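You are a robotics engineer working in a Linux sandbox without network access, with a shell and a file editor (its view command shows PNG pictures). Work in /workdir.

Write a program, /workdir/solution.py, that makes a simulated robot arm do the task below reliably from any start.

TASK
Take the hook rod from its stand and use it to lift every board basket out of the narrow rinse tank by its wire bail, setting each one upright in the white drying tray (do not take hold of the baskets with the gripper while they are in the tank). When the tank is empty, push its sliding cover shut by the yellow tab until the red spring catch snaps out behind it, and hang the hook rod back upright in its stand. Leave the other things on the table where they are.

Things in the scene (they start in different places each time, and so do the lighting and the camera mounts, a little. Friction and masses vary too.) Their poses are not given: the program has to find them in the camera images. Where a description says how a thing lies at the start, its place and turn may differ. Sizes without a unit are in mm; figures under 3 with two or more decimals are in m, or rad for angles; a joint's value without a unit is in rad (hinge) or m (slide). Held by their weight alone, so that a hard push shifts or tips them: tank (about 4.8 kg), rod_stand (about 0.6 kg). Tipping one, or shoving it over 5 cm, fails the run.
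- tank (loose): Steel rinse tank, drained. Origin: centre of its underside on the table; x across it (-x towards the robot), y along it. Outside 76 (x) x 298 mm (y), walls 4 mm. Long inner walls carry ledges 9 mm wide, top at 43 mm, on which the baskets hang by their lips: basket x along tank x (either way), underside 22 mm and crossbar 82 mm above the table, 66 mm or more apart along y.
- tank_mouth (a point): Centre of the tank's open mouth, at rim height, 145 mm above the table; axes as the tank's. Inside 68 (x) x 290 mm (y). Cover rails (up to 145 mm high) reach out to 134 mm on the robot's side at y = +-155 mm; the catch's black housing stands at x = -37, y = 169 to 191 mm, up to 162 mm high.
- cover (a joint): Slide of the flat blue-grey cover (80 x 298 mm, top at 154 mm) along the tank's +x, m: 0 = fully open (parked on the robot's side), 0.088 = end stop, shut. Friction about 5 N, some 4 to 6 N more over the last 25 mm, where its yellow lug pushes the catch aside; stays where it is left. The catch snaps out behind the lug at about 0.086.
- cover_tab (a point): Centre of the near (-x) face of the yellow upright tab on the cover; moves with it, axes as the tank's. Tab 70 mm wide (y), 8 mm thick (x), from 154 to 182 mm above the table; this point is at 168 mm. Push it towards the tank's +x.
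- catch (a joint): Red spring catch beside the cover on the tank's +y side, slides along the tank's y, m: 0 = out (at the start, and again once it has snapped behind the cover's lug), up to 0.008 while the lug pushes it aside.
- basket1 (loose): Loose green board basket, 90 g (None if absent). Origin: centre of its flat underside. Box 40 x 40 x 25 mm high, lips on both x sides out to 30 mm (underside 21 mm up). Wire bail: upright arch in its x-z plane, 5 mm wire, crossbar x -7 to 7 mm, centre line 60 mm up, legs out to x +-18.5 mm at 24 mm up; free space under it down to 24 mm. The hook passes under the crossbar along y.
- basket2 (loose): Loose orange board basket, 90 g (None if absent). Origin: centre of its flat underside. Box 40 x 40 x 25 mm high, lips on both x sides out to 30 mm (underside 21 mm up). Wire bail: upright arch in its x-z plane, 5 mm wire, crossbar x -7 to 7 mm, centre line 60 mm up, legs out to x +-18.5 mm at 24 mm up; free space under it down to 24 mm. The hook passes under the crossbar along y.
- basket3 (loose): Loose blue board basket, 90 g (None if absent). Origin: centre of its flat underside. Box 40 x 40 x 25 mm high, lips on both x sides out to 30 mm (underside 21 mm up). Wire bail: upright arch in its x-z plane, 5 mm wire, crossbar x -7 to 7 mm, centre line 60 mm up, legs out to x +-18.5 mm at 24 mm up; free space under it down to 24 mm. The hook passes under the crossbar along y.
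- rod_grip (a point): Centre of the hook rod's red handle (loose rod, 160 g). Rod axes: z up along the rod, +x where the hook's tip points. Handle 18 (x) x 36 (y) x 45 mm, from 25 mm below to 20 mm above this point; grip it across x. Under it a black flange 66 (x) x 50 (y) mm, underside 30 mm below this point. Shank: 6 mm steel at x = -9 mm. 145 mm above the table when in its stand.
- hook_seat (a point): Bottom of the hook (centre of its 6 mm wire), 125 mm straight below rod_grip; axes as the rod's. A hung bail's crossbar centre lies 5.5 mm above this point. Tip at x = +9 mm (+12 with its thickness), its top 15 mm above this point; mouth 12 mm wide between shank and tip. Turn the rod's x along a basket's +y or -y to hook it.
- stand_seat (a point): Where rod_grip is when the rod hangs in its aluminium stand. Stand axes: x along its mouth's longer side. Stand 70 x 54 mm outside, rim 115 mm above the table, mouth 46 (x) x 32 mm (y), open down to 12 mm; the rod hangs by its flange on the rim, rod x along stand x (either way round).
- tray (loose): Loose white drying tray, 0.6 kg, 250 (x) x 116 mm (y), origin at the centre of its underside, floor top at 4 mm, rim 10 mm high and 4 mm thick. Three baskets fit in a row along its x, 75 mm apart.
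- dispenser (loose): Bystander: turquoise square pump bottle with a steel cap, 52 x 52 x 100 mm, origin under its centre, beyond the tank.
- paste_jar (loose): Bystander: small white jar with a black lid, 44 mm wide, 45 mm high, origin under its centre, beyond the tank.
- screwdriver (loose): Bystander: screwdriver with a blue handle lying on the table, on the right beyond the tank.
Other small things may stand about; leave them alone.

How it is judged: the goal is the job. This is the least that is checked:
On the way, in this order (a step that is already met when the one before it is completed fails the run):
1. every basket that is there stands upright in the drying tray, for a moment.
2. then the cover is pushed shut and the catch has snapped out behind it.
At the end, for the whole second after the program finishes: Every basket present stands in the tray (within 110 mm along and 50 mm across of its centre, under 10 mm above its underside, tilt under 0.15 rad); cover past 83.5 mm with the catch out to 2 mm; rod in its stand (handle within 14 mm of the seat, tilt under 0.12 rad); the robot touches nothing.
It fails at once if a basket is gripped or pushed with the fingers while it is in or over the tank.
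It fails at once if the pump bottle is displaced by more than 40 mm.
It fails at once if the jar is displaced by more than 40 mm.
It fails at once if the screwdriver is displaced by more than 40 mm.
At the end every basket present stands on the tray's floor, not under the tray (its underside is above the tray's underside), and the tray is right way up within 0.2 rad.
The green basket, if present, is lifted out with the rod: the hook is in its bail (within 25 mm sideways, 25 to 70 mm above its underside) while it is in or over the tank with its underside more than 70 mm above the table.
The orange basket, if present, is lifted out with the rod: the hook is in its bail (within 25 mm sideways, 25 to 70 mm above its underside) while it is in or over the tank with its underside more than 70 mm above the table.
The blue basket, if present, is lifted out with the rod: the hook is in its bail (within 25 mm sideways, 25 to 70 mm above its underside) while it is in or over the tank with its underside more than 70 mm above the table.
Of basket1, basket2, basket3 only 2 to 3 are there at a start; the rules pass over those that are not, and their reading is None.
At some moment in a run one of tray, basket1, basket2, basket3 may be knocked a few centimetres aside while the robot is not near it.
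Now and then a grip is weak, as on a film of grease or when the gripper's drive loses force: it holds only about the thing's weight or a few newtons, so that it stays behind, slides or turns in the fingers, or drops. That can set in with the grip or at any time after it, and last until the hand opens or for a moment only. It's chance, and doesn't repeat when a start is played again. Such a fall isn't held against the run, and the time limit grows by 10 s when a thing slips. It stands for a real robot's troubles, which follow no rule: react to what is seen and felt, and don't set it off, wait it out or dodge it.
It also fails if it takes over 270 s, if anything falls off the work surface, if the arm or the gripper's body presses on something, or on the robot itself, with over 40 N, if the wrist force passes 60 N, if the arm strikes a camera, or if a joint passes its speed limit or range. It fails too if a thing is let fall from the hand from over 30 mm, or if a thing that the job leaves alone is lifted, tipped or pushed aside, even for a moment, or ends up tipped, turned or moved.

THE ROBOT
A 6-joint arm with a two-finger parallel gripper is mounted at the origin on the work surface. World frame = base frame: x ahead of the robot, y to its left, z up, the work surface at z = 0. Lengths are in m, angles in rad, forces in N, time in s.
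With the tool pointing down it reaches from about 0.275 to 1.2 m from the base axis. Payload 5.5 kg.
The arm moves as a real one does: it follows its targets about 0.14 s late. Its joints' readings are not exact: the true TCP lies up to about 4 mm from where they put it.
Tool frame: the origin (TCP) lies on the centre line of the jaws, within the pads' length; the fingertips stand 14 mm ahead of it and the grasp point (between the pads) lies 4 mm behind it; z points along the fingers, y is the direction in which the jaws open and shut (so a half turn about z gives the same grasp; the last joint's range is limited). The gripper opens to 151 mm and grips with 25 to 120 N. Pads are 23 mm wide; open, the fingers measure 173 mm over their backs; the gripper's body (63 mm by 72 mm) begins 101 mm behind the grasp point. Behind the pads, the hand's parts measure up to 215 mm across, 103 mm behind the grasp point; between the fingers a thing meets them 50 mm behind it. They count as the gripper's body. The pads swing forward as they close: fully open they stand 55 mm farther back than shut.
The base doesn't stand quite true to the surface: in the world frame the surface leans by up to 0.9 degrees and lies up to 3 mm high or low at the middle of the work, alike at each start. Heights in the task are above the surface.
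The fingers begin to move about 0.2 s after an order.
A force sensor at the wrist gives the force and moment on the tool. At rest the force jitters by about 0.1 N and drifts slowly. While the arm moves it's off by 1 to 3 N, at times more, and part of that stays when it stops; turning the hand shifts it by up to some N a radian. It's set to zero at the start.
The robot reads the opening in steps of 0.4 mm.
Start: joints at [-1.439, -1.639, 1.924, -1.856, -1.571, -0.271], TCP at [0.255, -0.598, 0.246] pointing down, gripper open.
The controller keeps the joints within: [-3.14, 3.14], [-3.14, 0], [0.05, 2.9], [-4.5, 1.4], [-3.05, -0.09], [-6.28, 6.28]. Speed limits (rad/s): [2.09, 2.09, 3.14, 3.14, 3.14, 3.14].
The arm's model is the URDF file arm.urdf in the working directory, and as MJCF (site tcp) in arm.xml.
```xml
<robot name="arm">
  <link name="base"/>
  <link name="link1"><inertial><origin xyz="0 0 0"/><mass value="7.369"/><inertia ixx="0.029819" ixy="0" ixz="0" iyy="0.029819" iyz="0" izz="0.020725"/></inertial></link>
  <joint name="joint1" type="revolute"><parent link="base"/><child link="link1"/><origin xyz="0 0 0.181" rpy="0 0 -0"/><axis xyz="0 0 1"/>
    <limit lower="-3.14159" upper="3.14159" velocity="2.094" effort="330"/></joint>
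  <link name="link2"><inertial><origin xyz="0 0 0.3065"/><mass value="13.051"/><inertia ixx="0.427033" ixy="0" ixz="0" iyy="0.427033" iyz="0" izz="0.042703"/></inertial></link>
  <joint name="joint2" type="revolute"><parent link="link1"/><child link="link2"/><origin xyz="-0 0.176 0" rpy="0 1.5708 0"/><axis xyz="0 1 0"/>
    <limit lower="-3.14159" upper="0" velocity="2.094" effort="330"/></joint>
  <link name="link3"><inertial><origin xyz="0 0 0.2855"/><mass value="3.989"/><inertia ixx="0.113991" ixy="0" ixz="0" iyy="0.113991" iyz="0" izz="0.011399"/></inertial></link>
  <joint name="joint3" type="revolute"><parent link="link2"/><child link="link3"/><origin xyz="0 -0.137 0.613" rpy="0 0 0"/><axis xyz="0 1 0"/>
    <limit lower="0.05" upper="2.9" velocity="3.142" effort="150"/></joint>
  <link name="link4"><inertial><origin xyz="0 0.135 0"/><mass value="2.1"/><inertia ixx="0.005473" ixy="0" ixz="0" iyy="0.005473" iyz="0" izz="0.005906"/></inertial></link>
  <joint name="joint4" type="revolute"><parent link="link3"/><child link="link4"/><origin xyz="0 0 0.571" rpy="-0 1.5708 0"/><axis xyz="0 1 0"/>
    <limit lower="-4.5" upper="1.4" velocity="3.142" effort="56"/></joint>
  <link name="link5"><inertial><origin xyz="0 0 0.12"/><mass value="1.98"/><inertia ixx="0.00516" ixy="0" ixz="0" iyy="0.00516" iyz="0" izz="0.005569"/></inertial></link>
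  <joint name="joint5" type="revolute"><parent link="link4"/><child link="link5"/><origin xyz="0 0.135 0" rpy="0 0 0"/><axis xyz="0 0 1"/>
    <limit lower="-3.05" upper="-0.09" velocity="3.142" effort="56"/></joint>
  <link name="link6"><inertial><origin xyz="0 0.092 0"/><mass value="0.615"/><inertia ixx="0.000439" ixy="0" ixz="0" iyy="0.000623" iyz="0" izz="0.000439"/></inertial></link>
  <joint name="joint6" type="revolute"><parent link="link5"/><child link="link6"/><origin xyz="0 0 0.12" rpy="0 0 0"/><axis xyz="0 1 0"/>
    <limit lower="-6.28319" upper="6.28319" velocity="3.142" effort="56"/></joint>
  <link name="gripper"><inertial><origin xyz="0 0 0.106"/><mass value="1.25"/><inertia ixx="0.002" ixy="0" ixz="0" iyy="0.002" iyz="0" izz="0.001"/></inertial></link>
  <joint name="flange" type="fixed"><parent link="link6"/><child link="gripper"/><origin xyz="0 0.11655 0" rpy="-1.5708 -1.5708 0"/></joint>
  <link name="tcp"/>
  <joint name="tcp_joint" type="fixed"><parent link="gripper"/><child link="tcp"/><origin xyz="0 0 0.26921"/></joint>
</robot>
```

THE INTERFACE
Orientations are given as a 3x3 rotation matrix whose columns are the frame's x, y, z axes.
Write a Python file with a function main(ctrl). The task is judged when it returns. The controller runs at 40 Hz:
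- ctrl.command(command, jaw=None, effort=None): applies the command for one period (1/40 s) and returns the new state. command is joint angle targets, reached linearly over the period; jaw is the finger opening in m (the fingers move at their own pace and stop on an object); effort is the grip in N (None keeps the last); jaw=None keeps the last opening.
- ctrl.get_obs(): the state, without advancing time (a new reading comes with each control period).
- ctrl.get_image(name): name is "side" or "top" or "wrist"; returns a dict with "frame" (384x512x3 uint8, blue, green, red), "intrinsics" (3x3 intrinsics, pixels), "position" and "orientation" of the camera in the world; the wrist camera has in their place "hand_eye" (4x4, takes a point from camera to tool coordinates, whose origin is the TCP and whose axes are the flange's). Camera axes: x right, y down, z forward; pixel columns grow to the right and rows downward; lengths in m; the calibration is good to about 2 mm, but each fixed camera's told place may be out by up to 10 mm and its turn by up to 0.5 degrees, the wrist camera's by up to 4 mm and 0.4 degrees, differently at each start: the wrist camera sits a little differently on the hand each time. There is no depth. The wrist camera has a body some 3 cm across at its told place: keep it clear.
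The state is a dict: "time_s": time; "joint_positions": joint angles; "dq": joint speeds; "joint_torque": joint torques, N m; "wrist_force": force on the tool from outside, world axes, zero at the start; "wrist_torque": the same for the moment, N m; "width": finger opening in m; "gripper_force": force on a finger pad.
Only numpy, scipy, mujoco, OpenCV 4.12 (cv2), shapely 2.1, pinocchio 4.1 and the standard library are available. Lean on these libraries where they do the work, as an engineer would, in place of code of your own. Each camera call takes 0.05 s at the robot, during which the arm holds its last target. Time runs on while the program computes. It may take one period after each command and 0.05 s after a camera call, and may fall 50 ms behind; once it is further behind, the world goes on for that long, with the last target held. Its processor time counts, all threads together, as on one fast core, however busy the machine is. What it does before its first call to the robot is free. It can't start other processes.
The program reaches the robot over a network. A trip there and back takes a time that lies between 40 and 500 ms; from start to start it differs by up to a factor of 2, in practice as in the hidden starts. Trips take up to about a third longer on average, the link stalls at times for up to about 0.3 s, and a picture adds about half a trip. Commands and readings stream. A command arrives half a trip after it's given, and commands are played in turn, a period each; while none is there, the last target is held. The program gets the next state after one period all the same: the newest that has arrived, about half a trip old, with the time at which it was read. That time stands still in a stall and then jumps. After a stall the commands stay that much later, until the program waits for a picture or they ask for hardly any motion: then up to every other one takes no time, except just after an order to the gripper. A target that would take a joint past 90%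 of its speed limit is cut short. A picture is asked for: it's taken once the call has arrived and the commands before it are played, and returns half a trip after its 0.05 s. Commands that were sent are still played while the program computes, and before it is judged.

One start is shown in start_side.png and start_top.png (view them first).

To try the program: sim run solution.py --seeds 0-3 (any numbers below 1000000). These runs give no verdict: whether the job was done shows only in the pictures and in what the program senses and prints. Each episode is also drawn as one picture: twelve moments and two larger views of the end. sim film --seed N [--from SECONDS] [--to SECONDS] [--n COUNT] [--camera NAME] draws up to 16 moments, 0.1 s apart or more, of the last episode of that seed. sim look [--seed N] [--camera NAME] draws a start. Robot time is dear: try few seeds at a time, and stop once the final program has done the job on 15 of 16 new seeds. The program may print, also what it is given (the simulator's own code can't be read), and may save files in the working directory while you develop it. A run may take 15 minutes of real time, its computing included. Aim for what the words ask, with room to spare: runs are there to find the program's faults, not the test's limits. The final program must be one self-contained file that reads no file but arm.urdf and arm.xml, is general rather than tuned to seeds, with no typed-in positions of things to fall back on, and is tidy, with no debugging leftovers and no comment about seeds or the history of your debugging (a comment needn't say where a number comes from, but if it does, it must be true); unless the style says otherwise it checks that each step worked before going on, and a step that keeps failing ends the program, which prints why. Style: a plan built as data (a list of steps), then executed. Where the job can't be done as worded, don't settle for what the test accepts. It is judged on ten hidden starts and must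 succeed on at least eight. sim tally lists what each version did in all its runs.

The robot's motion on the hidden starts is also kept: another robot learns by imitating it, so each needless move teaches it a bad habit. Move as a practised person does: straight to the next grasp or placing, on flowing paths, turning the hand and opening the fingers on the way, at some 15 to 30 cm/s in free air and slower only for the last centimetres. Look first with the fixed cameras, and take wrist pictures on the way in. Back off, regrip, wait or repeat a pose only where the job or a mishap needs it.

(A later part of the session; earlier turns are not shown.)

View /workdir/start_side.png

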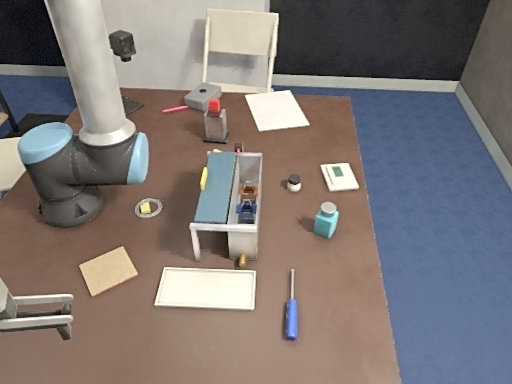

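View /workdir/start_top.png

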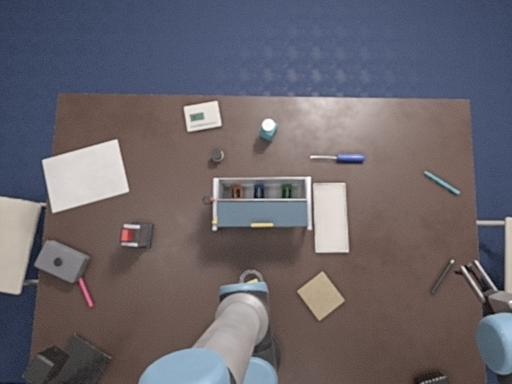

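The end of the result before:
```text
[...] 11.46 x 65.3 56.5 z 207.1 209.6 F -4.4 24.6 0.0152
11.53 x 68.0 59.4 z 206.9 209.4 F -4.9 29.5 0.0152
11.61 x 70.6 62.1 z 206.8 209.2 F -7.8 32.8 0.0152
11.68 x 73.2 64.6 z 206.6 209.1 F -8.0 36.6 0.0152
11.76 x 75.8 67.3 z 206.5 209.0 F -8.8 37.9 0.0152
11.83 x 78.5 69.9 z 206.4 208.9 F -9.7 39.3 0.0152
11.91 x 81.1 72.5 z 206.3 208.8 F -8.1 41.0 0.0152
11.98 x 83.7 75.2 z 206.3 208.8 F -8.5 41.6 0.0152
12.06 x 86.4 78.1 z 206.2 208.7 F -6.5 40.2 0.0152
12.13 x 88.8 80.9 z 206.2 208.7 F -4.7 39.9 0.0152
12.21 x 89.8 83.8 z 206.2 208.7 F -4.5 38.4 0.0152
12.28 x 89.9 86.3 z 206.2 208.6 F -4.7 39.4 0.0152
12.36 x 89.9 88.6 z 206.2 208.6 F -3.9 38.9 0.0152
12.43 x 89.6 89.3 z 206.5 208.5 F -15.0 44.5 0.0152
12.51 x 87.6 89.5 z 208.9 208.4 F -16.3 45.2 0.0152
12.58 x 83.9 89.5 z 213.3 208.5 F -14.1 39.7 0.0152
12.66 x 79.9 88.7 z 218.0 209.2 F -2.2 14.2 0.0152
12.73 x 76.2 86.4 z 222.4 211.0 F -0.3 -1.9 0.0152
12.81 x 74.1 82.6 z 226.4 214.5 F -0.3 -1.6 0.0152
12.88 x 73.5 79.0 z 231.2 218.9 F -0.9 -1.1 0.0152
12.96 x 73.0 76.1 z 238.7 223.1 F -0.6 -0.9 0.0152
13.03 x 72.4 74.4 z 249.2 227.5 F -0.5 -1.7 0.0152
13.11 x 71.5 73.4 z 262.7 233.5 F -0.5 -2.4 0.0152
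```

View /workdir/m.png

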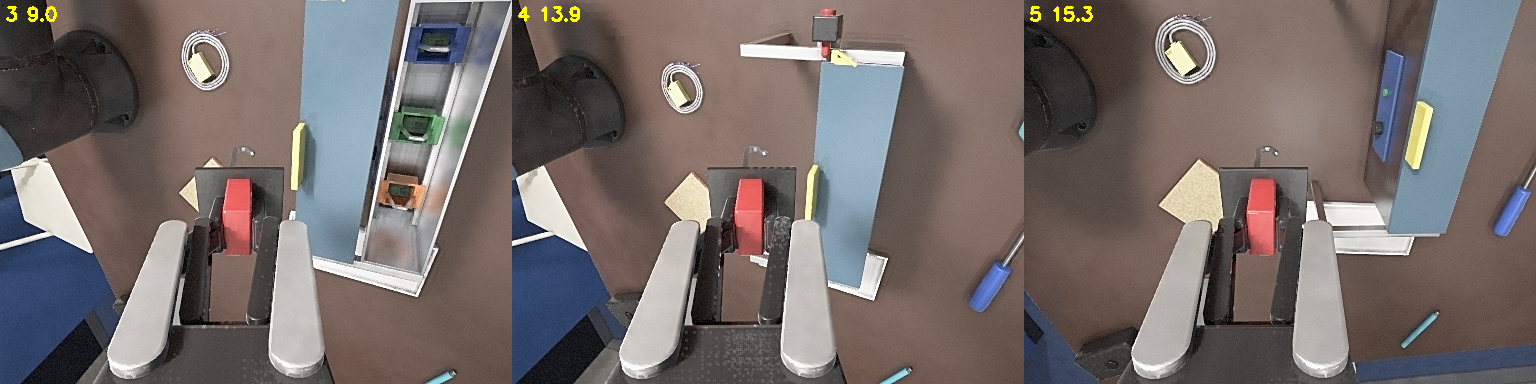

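```bash
cd /workdir; python - <<'E'
s=open('solution.py').read()
s=s.replace('''ROD = Shape(ROD_HEAD, spacing=2.5)''','''HOOK = [((-12, -6), (0, 0), (-118, -80), EITHER), ((-3, 3), (-3.2, 3.2), (-125, -125), EITHER)]
ROD = Shape(ROD_HEAD + HOOK, spacing=1.9)''')
open('solution.py','w').write(s)
E
cd dev; python -c "
from u import *
p,l,_=load(417085)
T=fk(p[2]['obs']['joint_positions']);ims=[]
g=pose((.4699,.2862,.1469),np.radians(75.8))
g=inv(fk(l[p[2]['tick']-70][0]))@g
g0=inv(T)@(pose((0,0,.175))@pose((.4699,.2862,.1469),np.radians(75.8)))@pose((-.0029,0,0),np.pi)
for i in (2,3,4,5):
  v=mk(p[i]);T=fk(p[i]['obs']['joint_positions'])
  for sh in (HANDLE,ROD):
    R,f=v.fit(sh,T@g0,(.002,.004,.004,.02,.002,.02));print(i,show(inv(T@g0)@R),f)
  ix,n=v.outline(ROD,R);px=v.project(apply(R,ROD.points[ix]))
  im=cv2.resize(p[i]['frame'][135:265,190:290],None,fx=8,fy=8,interpolation=cv2.INTER_CUBIC)
  for a in px:cv2.circle(im,tuple(np.round((a-[190,135]+.5)*8).astype(int)),2,(0,255,0),-1)
  ims.append(im)
cv2.imwrite('../m.png',np.hstack(ims[:2]))"
```

View /workdir/m.png

```text
2 [-0.1, 1.1, 1.1, 0.3, 0.0, 0.2] 0.9120879120879121
2 [-0.3, 0.9, 1.7, 2.1, 0.1, 0.2] 0.8089887640449438
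3 [-0.2, 1.9, 2.9, 0.4, 0.0, 0.2] 0.9666666666666667
3 [-0.2, 1.4, 2.6, 1.4, 0.0, 0.2] 0.847457627118644
4 [-0.3, 1.6, 2.5, 0.3, 0.0, -0.2] 0.9560439560439561
4 [-0.3, 1.8, 2.7, -0.2, 0.1, -0.2] 0.8171428571428572
5 [-0.2, 2.2, 3.2, 0.4, 0.0, 0.2] 0.9555555555555556
5 [-0.3, 2.1, 3.0, 0.1, 0.1, -0.0] 0.9085714285714286
```

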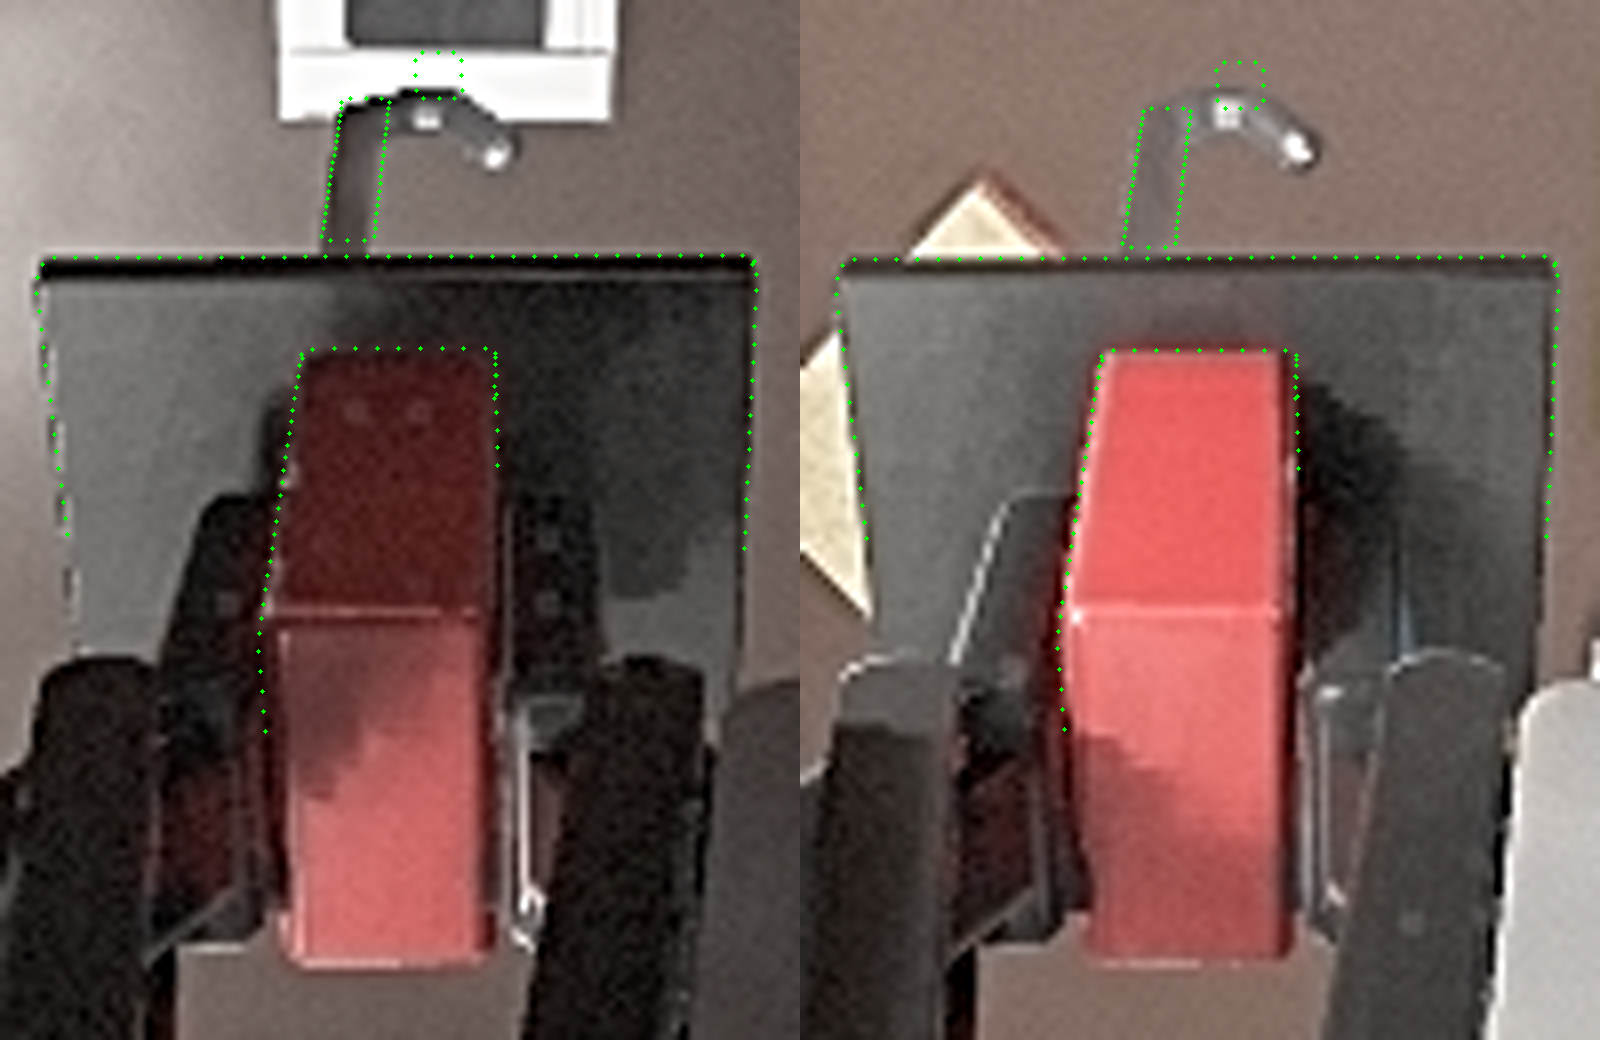

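```bash
cd /workdir; python - <<'E'
s=open('solution.py').read()
s=s.replace('''    """Boxes (x range, y range, z range in mm, tint). A box without a tint only hides others."""''','''    """Boxes (x range, y range, z range in mm, tint). A box without a tint only hides others.

    A box tinted EITHER is a piece of shiny wire: only its long edges count."""''')
s=s.replace('''            for axis in range(3):
''','''            wire = boxes[i][3] == EITHER
            for axis in [np.argmax(self.high[i] - self.low[i])] if wire else range(3):
''')
s=s.replace("((-3, 3), (-3.2, 3.2), (-125, -125), EITHER)","((-4, 4), (-3.2, 3.2), (-125, -125), EITHER)")
s=s.replace("((-36, 36), (-50, 50), (-270, -85), None)","((-32, 32), (-50, 50), (-270, -105), None)")
s=s.replace('''TANK_RAILS = Shape(RAILS, spacing=4.0)
''','')
s=s.replace('''    def find(self, colour, size, height, around, reach, yaws, cell):
        """Best place for a coloured rectangle near a guess: its pose and its contrast.

        The rectangle lies at the given height in the frame that is looked for."""''','''    def find(self, colour, size, height, around, reach, yaws, cell):
        """Places for a coloured rectangle near a guess, best first, as (pose, contrast).

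        The rectangle lies at the given height in the frame that is looked for."""''')
a=s.index("        best = (-np.inf, around)");b=s.index("    def outline")
s=s[:a]+'''        scores = []
        for yaw in yaws:
            outside = np.maximum(np.abs(x * np.cos(yaw) + y * np.sin(yaw)) - size[0] / 2,
                                 np.abs(y * np.cos(yaw) - x * np.sin(yaw)) - size[1] / 2)
            inner = np.clip(0.5 - outside / cell, 0, 1)
            ring = (1 - inner) * (outside < margin)
            kernel = (inner / inner.sum() - ring / ring.sum()).astype(np.float32)
            scores.append(cv2.matchTemplate(strength, kernel, cv2.TM_CCORR))
        best, turn = np.max(scores, axis=0), np.argmax(scores, axis=0)
        while np.isfinite(best.max()):
            _, score, _, (column, row) = cv2.minMaxLoc(best)
            shift = (np.array([column, row]) - (np.array(best.shape[::-1]) - 1) / 2) * cell
            yield around @ pose((*shift, 0), yaws[turn[row, column]]), score
            cv2.circle(best, (column, row), int(min(size) / cell), -np.inf, -1)

'''+s[b:]
s=s.replace("from collections import Counter, namedtuple\n","from collections import Counter, namedtuple\nfrom itertools import islice, product\n")
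s=s.replace('''        parts, start, previous = [], 0, self.target
        for leg in legs:
            shift, turn = leg.tool[:3, 3] - previous[:3, 3], turn_between(previous, leg.tool)
''','''        parts, start, previous, wrist = [], 0, self.target, self.joints[5]
        for leg in legs:
            shift, turn = leg.tool[:3, 3] - previous[:3, 3], turn_between(previous, leg.tool)
            if abs(wrist - turn[2]) > 4.5 and abs(turn[2]) > 1:  # unwind the last joint
                turn *= 1 - 2 * np.pi / np.linalg.norm(turn)
            wrist -= turn[2]
''')
s=s.replace('''                self.move(Leg(poses[max(0, i - 16)], NEAR), limit=np.inf)
                raise Mishap(f"met an unexpected push of {push:.0f} N")
            if self.watch:
                self.watch()
''','''                self.move(Leg(poses[max(0, i - 16)], NEAR), limit=np.inf)
                raise Mishap(f"met an unexpected push of {push:.0f} N")
            if self.jaw == 0 and self.state["width"] < EMPTY_WIDTH:
                self.brake(poses[i:])
                raise Mishap("the rod is not in the hand")

    def brake(self, poses):
        """Come to rest along the next few poses of a path."""
        for k in (1, 2, 3, 3, 4, 4, 4):
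            self.target = poses[min(k, len(poses) - 1)]
            self.joints = self.inverse(self.target, self.joints)
            self.tick()
''').replace("        self.watch = None\n","")
s=s.replace("OPENING = 0.056\n","OPENING = 0.056\nEMPTY_WIDTH = 0.008\n")
s=s[:s.index("Step = namedtuple")]+'''Step = namedtuple("Step", "name action args", defaults=((),))
WORK_AREA, WORK_REACH = pose((0.55, 0, 0)), (0.30, 0.60)
FLAT = (0.01, 0.01, 0, 0, 0, 0.1)  # freedoms of a thing that stands on a known surface
HALF_TURN = np.arange(-6, 6) * np.pi / 12
POINT_DOWN = np.diag([1.0, -1, -1, 1])


def show(T):
    return np.r_[T[:3, 3] * 1000, Rotation.from_matrix(T[:3, :3]).as_euler("xyz", degrees=True)].round(1).tolist()


class Job:
    """What is known of the scene, and the steps that act on it."""

    def __init__(self, ctrl):
        self.arm = Arm(ctrl)
        self.tank = self.tray = self.stand = None
        self.rod = None       # the rod's pose while it is not held
        self.grip = None      # the rod's pose in the tool while it is held
        self.loose = False    # the grip has given way, so the rod must be taken anew
        self.baskets = {}     # colour: pose
        self.carried = None   # colour of the basket on the hook
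        self.slide = 0.0      # of the cover
        self.shut = False

    def say(self, *text):
        print(f"{self.arm.state['time_s']:6.1f} s ", *text)

    def in_tank(self, basket):
        return np.all(np.abs(apply(inv(self.tank), basket[:3, 3])[:2]) < (0.034, 0.145))

    def in_tray(self, basket):
        """Whether the basket stands on the tray's floor, clear of its rim."""
        corners = footprint(inv(self.tray) @ basket, (-0.02, 0.02), (-0.02, 0.02))
        return box(-0.1235, -0.0565, 0.1235, 0.0565).contains(corners)

    def placed(self):
        return [c for c, basket in self.baskets.items() if c != self.carried and self.in_tray(basket)]

    def on_table(self, T):
        """T's place and heading, on the table as the tank shows it."""
        local = inv(self.tank) @ T
        return self.tank @ pose((*local[:2, 3], 0), yaw_of(local))

    # ---- looking

    def survey(self):
        """Find the tank, its baskets, the tray and the rod with the top camera."""
        view = self.arm.fixed_view("top")
        cover, _ = next(view.find("cover", (0.08, 0.298), 0.154, WORK_AREA, WORK_REACH, np.arange(-5, 6) * 0.12, 0.006))
        tank = view.search(TANK, cover @ pose((0.087, 0, 0)),
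                           twists(x=(-0.008, 0.008, 0.002), y=(-0.018, 0.018, 0.003), yaw=(-0.08, 0.08, 0.02)), gap=1)
        self.tank, tank_found = view.fit(TANK, tank, FLAT, (2, 1.5))
        tray_found = self.survey_tray(view, WORK_AREA, WORK_REACH)
        rod_found = self.survey_rod(view)
        self.see_tank_baskets(view, refine=False)
        self.say("tank", show(self.tank), tank_found, "tray", show(self.tray), tray_found, "rod", show(self.rod), rod_found)
        for name, found in (("tank", tank_found), ("tray", tray_found), ("rod", rod_found), ("baskets", len(self.baskets))):
            if found < 0.35:
                self.tank = None
                raise Mishap(f"the top camera does not show the {name}")

    def survey_tray(self, view, around, reach):
        fits, tank = [], [(TANK_WALLS, self.tank)]
        for guess, _ in islice(view.find("white", (0.25, 0.116), 0.01, around, reach, HALF_TURN, 0.008), 4):
            guess = view.search(TRAY, guess, twists(x=(-0.016, 0.016, 0.004), y=(-0.012, 0.012, 0.004),
                                                    yaw=(-0.16, 0.16, 0.04)), tank, most=50)
            fits.append(view.fit(TRAY, guess, FLAT, (2, 1.5), tank))
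        tray, found = max(fits, key=lambda fit: fit[1])
        self.tray = facing(tray, 0.0)
        return found

    def survey_rod(self, view):
        fits = []
        for guess, contrast in islice(view.find("red", (0.026, 0.026), 0.16, WORK_AREA, WORK_REACH, [0], 0.004), 3):
            guess, _ = next(view.find("red", (0.02, 0.036), 0.16, guess, (0.008, 0.008), HALF_TURN, 0.002))
            fits.append((*view.fit(HANDLE, at_height(guess, HANDLE_HEIGHT), FLAT, (2, 1.5)), contrast))
        self.rod, found, _ = max(fits, key=lambda fit: fit[1] * fit[2])
        return found

    def look(self, settle=0.1):
        """A wrist picture. If the rod has moved in the hand, its new grip is measured."""
        view = self.arm.wrist_view(settle)
        if self.grip is None:
            return view
        tool = self.arm.tool
        expected = tool @ self.grip
        rod, found = view.fit(HANDLE, expected, (0.001, 0.002, 0.002, 0, 0, 0), (6, 3, 1.5))

        def moved(T):
            marks = np.array([[0, 0, -0.03], [0, 0, 0.02]])
            return np.abs(view.project(apply(T, marks)) - view.project(apply(expected, marks))).max()

        self.say("  in hand", round(moved(rod), 2), round(found, 2), show(inv(expected) @ rod)[:3], self.arm.state["gripper_force"])
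        if found < 0.7 or moved(rod) > SLIP_PIXELS:
            rod, found = self.find_in_hand(view, expected)
            self.say("  SLIP?", round(moved(rod), 2), found, show(inv(expected) @ rod))
            if moved(rod) > SLIP_PIXELS:
                self.say("the rod has slipped in the hand")
                self.grip, self.loose = inv(tool) @ rod, True
        view.screens.append((ROD, tool @ self.grip))
        return view

    def find_in_hand(self, view, expected):
        """The rod's pose after it has slid or turned between the pads."""
        rod = view.search(ROD, expected, twists(y=(-0.012, 0.012, 0.002), z=(-0.036, 0.009, 0.003),
                                                roll=(-0.48, 0.48, 0.04)), most=90)
        rod = view.search(ROD, rod, twists(y=(-0.003, 0.003, 0.001), z=(-0.004, 0.004, 0.001), roll=(-0.1, 0.1, 0.0125)))
        return view.fit(ROD, rod, (0.001, 0.003, 0.003, 0.03, 0, 0), (2.5, 1.5))

    def see_tank(self, view):
        tank = view.search(TANK, self.tank, twists(x=(-0.024, 0.024, 0.002), y=(-0.024, 0.024, 0.003)))
        tank, found = view.fit(TANK, tank, (0.005, 0.005, 0.004, 0.005, 0.003, 0.03), (4, 3, 2, 1.5))
        self.say("  tank", show(tank), round(found, 2))
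        if found < 0.45:
            raise Mishap("the wrist camera does not show the tank")
        self.tank = tank

    def see_tank_baskets(self, view, refine=True):
        """Note where along the tank the baskets hang; returns their colours."""
        seen = []
        for colour, shape in BASKETS.items():
            basket, contrast = next(view.find(colour, (0.05, 0.04), 0.025, self.tank @ pose((0, 0, LEDGE)),
                                              (0, 0.125), [0], 0.002))
            found = 1
            if contrast > 2.5 and refine:
                basket = basket @ pose((-apply(inv(self.tank), basket[:3, 3])[0], 0, 0))
                basket, found = view.fit(shape, basket, (0.003, 0.005, 0, 0, 0, 0.04), screens=[(TANK_WALLS, self.tank)])
            if contrast > 1:
                self.say("   ", colour, show(inv(self.tank) @ basket), round(contrast, 1), round(found, 2))
            if contrast > 2.5 and found > 0.35:
                self.baskets[colour] = basket
                seen.append(colour)
        return seen

    def see_standing(self, view, colour, around, reach=(0.06, 0.06)):
        """Note where a basket stands near a guess; returns whether it was found."""
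        guess, contrast = next(view.find(colour, (0.058, 0.04), 0.025, around, reach, HALF_TURN, 0.003))
        guess = view.search(BASKETS[colour], guess, twists(x=(-0.012, 0.012, 0.002), y=(-0.008, 0.008, 0.002),
                                                           yaw=(-0.2, 0.2, 0.1)), most=60)
        basket, found = view.fit(BASKETS[colour], guess, (0.005, 0.005, 0.001, 0.02, 0.02, 0.2), (3, 2, 1.5))
        self.say("   ", colour, "standing", show(inv(self.tray) @ basket), round(contrast, 1), round(found, 2))
        if contrast > 8 and found > 0.55:
            self.baskets[colour] = basket
            return True
        return False

    def see_hanging(self, view, colour):
        guess = self.arm.tool @ self.grip @ pose((0, 0, -HOOK_DROP))
        guess = pose(guess[:3, 3] - (0, 0, HANG), yaw_of(guess) + np.pi / 2)
        guess = view.search(BASKETS[colour], guess, twists(x=(-0.008, 0.008, 0.002), y=(-0.008, 0.008, 0.002),
                                                           yaw=(-0.3, 0.3, 0.1)), most=60)
        basket, found = view.fit(BASKETS[colour], guess, (0.005, 0.005, 0.002, 0.05, 0.05, 0.2), (3, 2, 1.5))
        self.say("   ", colour, "hanging", show(inv(self.arm.tool @ self.grip) @ basket), round(found, 2))
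        if found > 0.55:
            view.screens.append((BASKETS[colour], basket))
        return found > 0.55

    def see_tray(self, view):
        """Note where the tray and the baskets in it are now; returns the colours seen there."""
        guess, tank = self.on_table(self.tray), [(TANK_WALLS, self.tank)]
        tray = view.search(TRAY, guess, twists(x=(-0.064, 0.064, 0.004), y=(-0.064, 0.064, 0.004),
                                               yaw=(-0.32, 0.32, 0.08)), tank, gap=2.5, most=50)
        tray, found = view.fit(TRAY, tray, (0.01, 0.01, 0.001, 0, 0, 0.1), (8, 4, 2, 1.5), tank)
        self.say("  tray", show(tray), round(found, 2))
        if found < 0.5:
            self.survey_tray(self.arm.fixed_view("top"), guess, (0.15, 0.15))
            raise Mishap("the tray is not where it was")
        placed = self.placed()
        for colour in placed:
            self.baskets[colour] = tray @ inv(self.tray) @ self.baskets[colour]
        self.tray = tray
        return [c for c in placed if self.see_standing(view, c, self.baskets[c])]

    # ---- moving

    def rod_leg(self, rod, speed=FAST, blend=0.0):
        return Leg(rod @ inv(self.grip), speed, blend)

    def hook_leg(self, seat, speed=FAST, blend=0.0):
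        return self.rod_leg(seat @ pose((0, 0, HOOK_DROP)), speed, blend)

    def seat_for(self, frame):
        """A hook pose at a frame's origin, with the tip along its y and the camera on its +x side."""
        return frame @ pose(yaw=-np.sign(self.grip[1, 0]) * np.pi / 2)

    def travel(self, leg):
        """Go to a pose up in the clear; first straight up, if a mishap has left the hand low."""
        lowest = self.arm.target[2, 3] - 0.015
        if self.grip is not None:
            lowest = apply(self.arm.target @ self.grip, (0, 0, -HOOK_DROP))[2] - HANG * bool(self.carried)
        rise = [Leg(pose((0, 0, CLEAR - lowest)) @ self.arm.target, NEAR, 0.01)] if lowest < CLEAR - 0.015 else []
        self.arm.move(*rise, leg)

    def hook_has_room(self, seat, others):
        """Whether the hook can stand beside the bail at this seat, and its flange beside the tank."""
        hook = footprint(seat, (-STANDOFF - 0.015, 0), (-0.008, 0.008))
        if any(hook.intersects(footprint(other, (-0.021, 0.021), (-0.003, 0.003))) for other in others):
            return False
        if self.in_tank(seat):
            return footprint(self.tank, (-0.034, 0.034), (-0.147, 0.147)).contains(hook)
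        flange = footprint(seat, (-STANDOFF - 0.04, 0.04), (-0.032, 0.032))
        return not flange.intersects(footprint(self.tank, (-0.134, 0.04), (-0.161, 0.195)))

    def seat_at(self, colour):
        """Where the hook takes a basket, from a side on which it has room."""
        basket = self.baskets[colour]
        frame = facing(basket if self.in_tank(basket) else pose(basket[:3, 3], yaw_of(basket)), 0.0)
        others = [T for c, T in self.baskets.items() if c != colour]
        seats = [self.seat_for(frame), self.seat_for(frame @ pose(yaw=np.pi))]
        return next((seat for seat in seats if self.hook_has_room(seat, others)), seats[0])

    def next_slot(self):
        """Along the tray's x, where the next basket belongs: the row is filled from the far end."""
        return ((len(self.baskets) - 1) / 2 - len(self.placed())) * SLOT_PITCH

    def free_seat(self):
        """Where the hook sets down the next basket: in its slot, or as near to that as there is room."""
        others = [T for c, T in self.baskets.items() if c != self.carried]
        taken = [footprint(T, (-0.03, 0.03), (-0.02, 0.02)) for T in others]
        slot = self.next_slot()
        places = product(np.arange(-0.096, 0.097, 0.002), np.arange(-0.024, 0.025, 0.008), (0, np.pi / 2, -np.pi / 2))
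        for x, y, yaw in sorted(places, key=lambda p: np.hypot(p[0] - slot, p[1]) + 0.1 * abs(p[2])):
            frame = self.tray @ pose((x, y, TRAY_FLOOR), yaw)
            outline = footprint(frame, (-0.03, 0.03), (-0.02, 0.02))
            if all(outline.distance(other) > 0.004 for other in taken) and self.hook_has_room(self.seat_for(frame), others):
                return self.seat_for(frame)
        raise Mishap("there is no room left in the tray")

    # ---- steps

    def take_rod(self):
        arm = self.arm

        def grasp(rod):
            return facing(rod @ pose(yaw=np.pi / 2), yaw_of(arm.target) if self.loose else 0.0) @ pose(pitch=LEAN) @ POINT_DOWN

        arm.jaw = OPENING
        self.travel(Leg(at_height(grasp(self.rod), HANDLE_HEIGHT + 0.08)))
        view = self.look()
        rod, _ = next(view.find("red", (0.018, 0.04), 0.015, self.rod, (0.03, 0.03), HALF_TURN, 0.0015))
        rod = view.search(HANDLE, rod, twists(x=(-0.004, 0.004, 0.001), y=(-0.012, 0.012, 0.0015), yaw=(-0.25, 0.25, 0.05)))
        rod, found = view.fit(HANDLE, rod, (0.005, 0.005, 0.005, 0.003, 0.003, 0.1), (4, 3, 2, 1.5))
        self.say("  rod", show(rod), round(found, 2))
        if found < 0.5:
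            raise Mishap("the rod is not in its stand")
        self.rod = rod
        arm.move(Leg(pose((0, 0, 0.03)) @ grasp(rod), NEAR, 0.02), Leg(grasp(rod), 0.1))
        arm.jaw = 0.0
        arm.hold(1.2, until=lambda: arm.state["gripper_force"] > 0.5 * GRIP_FORCE)
        self.grip, self.loose = inv(arm.target) @ rod, False
        arm.move(Leg(pose((0, 0, CLEAR + HOOK_DROP - HANDLE_HEIGHT)) @ arm.target, 0.22), limit=30)
        self.measure_grip(arm.wrist_view())

    def measure_grip(self, view):
        """With the rod just lifted: how it sits in the hand, which way its tip points, and the stand."""
        tool = self.arm.tool
        rod, found = view.fit(HANDLE, tool @ self.grip, (0.005, 0.001, 0.001, 0.002, 0.005, 0.03), (8, 4, 2.5, 1.5))
        self.say("  grip", show(inv(tool @ self.grip) @ rod), round(found, 2))
        if found < 0.7 or np.abs((inv(tool @ self.grip) @ rod)[1:3, 3]).max() > 0.003:
            self.say("the rod has slipped in the hand")
            rod, self.loose = self.find_in_hand(view, rod)[0], True

        def shank_contrast(T):
            pixels = view.project(apply(T, [[-0.009, 0, z] for z in np.linspace(-0.107, -0.087, 10)]))
            return view.contrast(pixels, np.tile([1.0, 0], (10, 1)), np.float32([EITHER] * 10), 4)[1].mean()

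        self.say("  shank", shank_contrast(rod), shank_contrast(rod @ pose(yaw=np.pi)))
        rod = max(rod, rod @ pose(yaw=np.pi), key=shank_contrast)
        self.grip = inv(tool) @ rod
        view.screens.append((ROD, rod))
        under = self.rod @ pose((0, 0, -HANDLE_HEIGHT))
        near = twists(x=(-0.012, 0.012, 0.002), y=(-0.012, 0.012, 0.002), yaw=(-0.2, 0.2, 0.1))
        self.stand, found = max((view.fit(STAND, view.search(STAND, under @ pose(yaw=yaw), near),
                                          (0.005, 0.005, 0.003, 0, 0, 0.1)) for yaw in (0, np.pi / 2)), key=lambda fit: fit[1])
        self.say("  stand", show(self.stand), round(found, 2))
        if self.loose:
            raise Mishap("the grip does not hold")

    def lift_basket(self, colour):
        """Hook a basket and carry it to above the tray."""
        for _ in range(2):
            approach = self.seat_at(colour)
            self.travel(self.hook_leg(at_height(approach @ pose((-STANDOFF, 0, 0)), CLEAR)))
            view = self.look()
            if self.loose:
                raise Mishap("the grip does not hold")
            if self.in_tank(self.baskets[colour]):
                self.see_tank(view)
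                seen = colour in self.see_tank_baskets(view)
            else:
                seen = self.see_standing(view, colour, self.baskets[colour])
            if not seen:
                self.find_basket(view, colour)
                raise Mishap(f"the {colour} basket is not where it was")
            seat = self.seat_at(colour)
            if np.linalg.norm(turn_between(approach, seat)) < 0.5:
                break
        self.carried = colour
        above_slot = self.seat_for(self.tray @ pose((max(0.0, self.next_slot()), 0, 0)))
        self.arm.move(self.hook_leg(at_height(seat @ pose((-STANDOFF, 0, 0)), CLEAR - 0.03), NEAR, 0.018),
                      self.hook_leg(seat @ pose((-STANDOFF, 0, PASS + 0.015)), 0.2, 0.012),
                      self.hook_leg(seat @ pose((-STANDOFF, 0, PASS)), SLOW, 0.002),
                      self.hook_leg(seat @ pose((0.001, 0, PASS)), SLOW, 0.001),
                      self.hook_leg(seat @ pose((0.001, 0, HANG + 0.008)), SLOW, 0.005),
                      self.hook_leg(at_height(seat, CLEAR + HANG), 0.2, 0.035),
                      self.hook_leg(at_height(above_slot, CLEAR + HANG)))

    def find_basket(self, view, colour):
        """Look for a basket that has gone missing: on the hook, in and around the tray, then in the tank."""
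        if self.see_hanging(view, colour):
            self.carried = colour
        elif not self.see_standing(view, colour, self.on_table(self.tray), (0.2, 0.15)):
            self.see_tank_baskets(self.arm.fixed_view("top"), refine=False)

    def set_down(self, colour):
        """Stand the carried basket in the tray, draw the hook out of its bail and check the tray."""
        above_slot = at_height(self.seat_for(self.tray @ pose((max(0.0, self.next_slot()), 0, 0))), CLEAR + HANG)
        if not np.allclose(self.hook_leg(above_slot).tool, self.arm.target, atol=0.01):
            self.travel(self.hook_leg(above_slot))
        view = self.look()
        if not self.see_hanging(view, colour):
            self.carried = None
            raise Mishap(f"the {colour} basket is not on the hook")
        self.see_tray(view)
        seat = self.free_seat()
        self.arm.move(self.hook_leg(seat @ pose((0, 0, HANG + 0.085)), 0.24, 0.04),
                      self.hook_leg(seat @ pose((0, 0, HANG + 0.012)), NEAR, 0.012),
                      self.hook_leg(seat @ pose((0, 0, PASS)), SLOW, 0.003),
                      self.hook_leg(seat @ pose((-STANDOFF, 0, PASS)), SLOW, 0.003),
                      self.hook_leg(seat @ pose((-STANDOFF, 0, 0.085)), NEAR, 0.02),
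                      self.hook_leg(at_height(self.seat_for(self.tray) @ pose((-STANDOFF, 0, 0)), CLEAR)))
        self.carried, self.baskets[colour] = None, seat @ pose(yaw=np.pi / 2)
        view = self.look()
        if colour not in self.see_tray(view):
            self.find_basket(view, colour)
            raise Mishap(f"the {colour} basket does not stand where it was put")
        if self.loose:
            raise Mishap("the grip does not hold")

    def shut_cover(self):
        """Push the tab with the shank while the flange bears down on it, so that the tank stays put."""
        arm = self.arm
        heading = self.seat_for(pose(yaw=np.pi / 2))
        tip_ahead = heading[0, 0]
        tilt = np.arctan2(0.023 + 0.009 * tip_ahead, 0.08)  # keeps the hook off the tank's wall
        from_notch = pose(pitch=tilt) @ pose((0.009 * tip_ahead - 0.003, 0, 0.030 + 0.008 * np.sin(tilt))) @ heading

        def notch_leg(slide, lift, speed=FAST, blend=0.0, y=0.015):
            return self.rod_leg(self.tank @ pose((TAB_FACE + slide, y, TAB_TOP + lift)) @ from_notch, speed, blend)

        def bear_down(T):
            if (T[:3, 3] - press_from) @ self.tank[:3, 0] < 0:
                return T
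            z, force = arm.target[2, 3], arm.state["wrist_force"][2]
            if force < PRESS[0]:
                z = np.clip(arm.tool[2, 3] - 0.0022, z - 0.0004, z)
            return at_height(T, z + 0.0001 * (force > PRESS[1]))

        if self.slide == 0:
            self.travel(notch_leg(-0.016, 0.11))
            view = self.look()
            self.see_tank(view)
            if self.see_tank_baskets(view):
                raise Mishap("the tank is not empty")
            if self.loose:
                raise Mishap("the grip does not hold")
        else:
            self.travel(notch_leg(self.slide - 0.02, 0.11))
        press_from = notch_leg(min(self.slide, 0.06) + 0.01, 0).tool[:3, 3]
        start, self.slide = self.slide, COVER_TRAVEL
        try:
            arm.move(notch_leg(start - 0.016, 0.002, 0.22, 0.012), notch_leg(max(0.04, start - 0.01), 0.002, SLOW, 0.003),
                     notch_leg(COVER_TRAVEL + 0.002, 0.002, 0.035), limit=48, adjust=bear_down)
            arm.hold(0.1)
        finally:
            reached = apply(inv(self.tank), (arm.target @ self.grip @ inv(from_notch))[:3, 3])[0] - TAB_FACE
            arm.move(notch_leg(reached - 0.016, 0.012, 0.08, 0.006), notch_leg(reached - 0.022, 0.12, y=0.075), limit=55)
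            self.see_cover(self.look())
        if not self.shut:
            raise Mishap("the catch has not snapped out")

    def see_cover(self, view):
        """Measure the cover against the catch, which stands fixed along the tank's x."""
        cover = view.search(COVER, self.tank, twists(x=(-0.01, 0.13, 0.002), y=(-0.01, 0.01, 0.002), yaw=(-0.06, 0.06, 0.02)))
        cover, found = view.fit(COVER, cover, (0.005, 0.005, 0.002, 0.002, 0.002, 0.03))
        middle, cell = np.array([-0.08, 0.159]), 0.0005
        red = view.colour_map("red", cover @ pose((*middle, 0.153)), (0.06, 0.009), cell)
        rows, columns = np.nonzero(red > max(25, 0.35 * red.max()))
        if found < 0.4 or len(rows) < 20:
            raise Mishap("the wrist camera does not show the cover and its catch")
        nose_x = middle[0] + (np.median(columns) - red.shape[1] // 2) * cell
        nose_tip = middle[1] + (np.percentile(rows, 2) - red.shape[0] // 2) * cell
        self.slide = CATCH_X - nose_x
        self.tank = cover @ pose((-self.slide, 0, 0))
        self.shut = self.slide > 0.083 and nose_tip < 0.157
        self.say("  cover", show(self.tank), found, self.slide, nose_tip, red.max())

    def hang_rod(self):
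        arm = self.arm

        def seated(lift):
            return facing(self.stand @ pose((0, 0, HANDLE_HEIGHT + lift)), yaw_of(arm.target @ self.grip))

        self.travel(self.rod_leg(seated(CLEAR + HOOK_DROP - HANDLE_HEIGHT)))
        view = self.look()
        stand = view.search(STAND, self.stand, twists(x=(-0.014, 0.014, 0.002), y=(-0.014, 0.014, 0.002), yaw=(-0.1, 0.1, 0.05)))
        self.stand, found = view.fit(STAND, stand, (0.005, 0.005, 0.002, 0, 0, 0.05))
        self.say("  stand", show(self.stand), round(found, 2))
        if self.shut and not self.loose:
            self.check_tray()
        self.rod = seated(0)
        arm.move(self.rod_leg(seated(0.115), NEAR, 0.03), self.rod_leg(seated(0.012), NEAR, 0.008),
                 self.rod_leg(seated(0.0), 0.04), limit=35)
        self.grip, arm.jaw = None, OPENING
        arm.hold(1.0, until=lambda: arm.state["width"] > 0.03)
        arm.move(Leg(pose((0, 0, 0.08)) @ arm.target, 0.2), limit=35)
        view = self.look()
        rod = view.search(HANDLE, self.rod, twists(x=(-0.01, 0.01, 0.002), y=(-0.01, 0.01, 0.002), yaw=(-0.2, 0.2, 0.1)))
        rod, found = view.fit(HANDLE, rod, (0.005, 0.005, 0.002, 0.02, 0.02, 0.1))
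        self.say("  hung", show(inv(self.rod) @ rod), round(found, 2))
        off_centre = np.linalg.norm((rod - self.rod)[:3, 3])
        self.rod = rod
        if found < 0.5 or off_centre > 0.01:
            raise Mishap("the rod does not hang in the middle of its stand")

    def check_tray(self):
        """From afar: the baskets are still in the tray."""
        self.arm.fixed_view("top")

    def plan(self):
        """The steps that are left, from what is known now."""
        if self.tank is None:
            return [Step("survey the table", self.survey)]
        hand = self.arm.target if self.grip is not None else self.rod
        waiting = sorted((c for c in self.baskets if c != self.carried and c not in self.placed()),
                         key=lambda c: np.linalg.norm((self.baskets[c] - hand)[:2, 3]))
        steps = []
        if self.carried:
            steps.append(Step(f"set down the {self.carried} basket", self.set_down, (self.carried,)))
        if self.grip is not None and self.loose and (waiting or not self.shut):
            steps.append(Step("hang up the rod for a new grip", self.hang_rod))
        if self.grip is None or self.loose and (waiting or not self.shut):
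            steps.append(Step("take the rod", self.take_rod))
        for colour in waiting:
            steps += [Step(f"lift the {colour} basket", self.lift_basket, (colour,)),
                      Step(f"set down the {colour} basket", self.set_down, (colour,))]
        if not self.shut:
            steps.append(Step("shut the cover", self.shut_cover))
        return steps + [Step("hang up the rod", self.hang_rod)]


def main(ctrl):
    job = Job(ctrl)
    failures = Counter()
    steps = job.plan()
    while steps:
        step = steps.pop(0)
        job.say(step.name)
        try:
            step.action(*step.args)
            if step.action == job.survey:
                steps = job.plan()
        except Mishap as why:
            failures[step.name] += 1
            job.say(f"failed to {step.name}: {why}")
            if failures[step.name] >= TRIES:
                job.say(f"giving up after {TRIES} tries")
                return
            if job.arm.state["width"] < EMPTY_WIDTH:
                job.arm.wrist_view(); job.arm.fixed_view("top"); job.arm.fixed_view("side")
                job.grip = job.carried = None
            steps = job.plan()
    job.say("done")
'''
s=s.replace("TAB_FACE = -0.127      # along the tank's x, with the cover open\n","""TAB_FACE = -0.127      # along the tank's x, with the cover open
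TAB_TOP = 0.182
CATCH_X = -0.037
PRESS = (22.0, 34.0)   # N, least and most with which the flange bears down on the tab
SLIP_PIXELS = 1.5
""")
open('solution.py','w').write(s)
E
cd dev; sed -i 's/^    print(i,round.*/    print(i,round(time.time()-t,2),*[[round(x,2) if isinstance(x,float) else ([round(x[0]),round(x[1]),round(x[5])] if isinstance(x,list) else x) for x in out[-1]]],[o[1] for o in out[:-1] if o[3]>2.5])/' t3.py; python t3.py
```

```text
5 0.1 ['tank', [676, -38, 1], 0.93, 'tray', [396, -290, 0], 0.99, 'rod', [619, 270, 72], 0.82] ['green', 'blue']
6 0.09 ['tank', [657, -96, -5], 0.62, 'tray', [457, -372, 2], 1.0, 'rod', [469, 347, -77], 0.91] ['green', 'orange', 'blue']
7 0.08 ['tank', [692, -7, -3], 0.91, 'tray', [407, 422, -5], 0.93, 'rod', [443, -231, 86], 0.9] ['green', 'orange', 'blue']
8 0.08 ['tank', [662, -102, -3], 0.77, 'tray', [472, 325, 7], 0.5, 'rod', [526, -401, 76], 0.93] ['green', 'orange', 'blue']
9 0.08 ['tank', [596, 89, -6], 0.87, 'tray', [481, -456, -5], 0.53, 'rod', [486, 438, -52], 0.67] ['green', 'blue']
10 0.08 ['tank', [603, 65, 4], 0.84, 'tray', [500, 372, -7], 0.97, 'rod', [442, -427, 60], 0.87] ['green', 'blue']
11 0.08 ['tank', [560, -96, -9], 0.87, 'tray', [470, -342, -11], 0.96, 'rod', [477, 287, 76], 0.91] ['green', 'orange', 'blue']
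12 0.07 ['tank', [647, -50, 7], 0.95, 'tray', [535, -399, 1], 1.0, 'rod', [580, 437, -76], 0.74] ['green', 'orange', 'blue']
13 0.08 ['tank', [646, -46, -6], 0.54, 'tray', [431, -470, -8], 0.5, 'rod', [569, 298, -87], 0.68] ['orange', 'blue']
14 0.08 ['tank', [621, -77, 4], 0.81, 'tray', [519, 368, -11], 1.0, 'rod', [422, -280, 85], 0.84] ['green', 'orange', 'blue']
15 0.08 ['tank', [653, -130, -4], 0.58, 'tray', [578, -424, -1], 0.72, 'rod', [486, 256, -90], 0.82] ['green', 'blue']
16 0.08 ['tank', [582, 27, -7], 0.85, 'tray', [425, 400, 1], 1.0, 'rod', [396, -438, 68], 0.89] ['green', 'orange', 'blue']
17 0.08 ['tank', [606, 26, -5], 0.57, 'tray', [544, -254, 1], 0.84, 'rod', [477, 283, -86], 0.89] ['green', 'orange', 'blue']
18 0.08 ['tank', [565, 14, -3], 0.7, 'tray', [398, -320, 8], 1.0, 'rod', [509, 392, -88], 0.55] ['green', 'orange', 'blue']
19 0.08 ['tank', [640, 21, 6], 0.68, 'tray', [556, 312, -10], 0.79, 'rod', [419, -466, -84], 0.89] ['green', 'orange', 'blue']
20 0.08 ['tank', [654, -2, -6], 0.69, 'tray', [528, 440, 9], 0.81, 'rod', [451, -275, 87], 0.67] ['green', 'orange']
21 0.08 ['tank', [562, -133, -3], 0.6, 'tray', [408, -465, 5], 0.71, 'rod', [478, 335, -66], 0.92] ['green', 'orange']
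22 0.08 ['tank', [581, -6, -3], 0.61, 'tray', [476, 354, 1], 1.0, 'rod', [513, -342, -70], 0.95] ['orange', 'blue']
23 0.08 ['tank', [663, -24, -5], 0.65, 'tray', [532, 345, 7], 0.97, 'rod', [504, -399, -73], 0.93] ['green', 'orange']
24 0.08 ['tank', [576, 31, -7], 0.78, 'tray', [361, 397, -2], 0.98, 'rod', [370, -426, -84], 0.47] ['orange', 'blue']
25 0.07 ['tank', [690, -50, 0], 0.78, 'tray', [459, 359, -6], 1.0, 'rod', [427, -455, 86], 0.85] ['green', 'blue']
26 0.07 ['tank', [621, -77, 4], 0.81, 'tray', [519, 368, -11], 1.0, 'rod', [422, -280, 85], 0.84] ['green', 'orange', 'blue']
```

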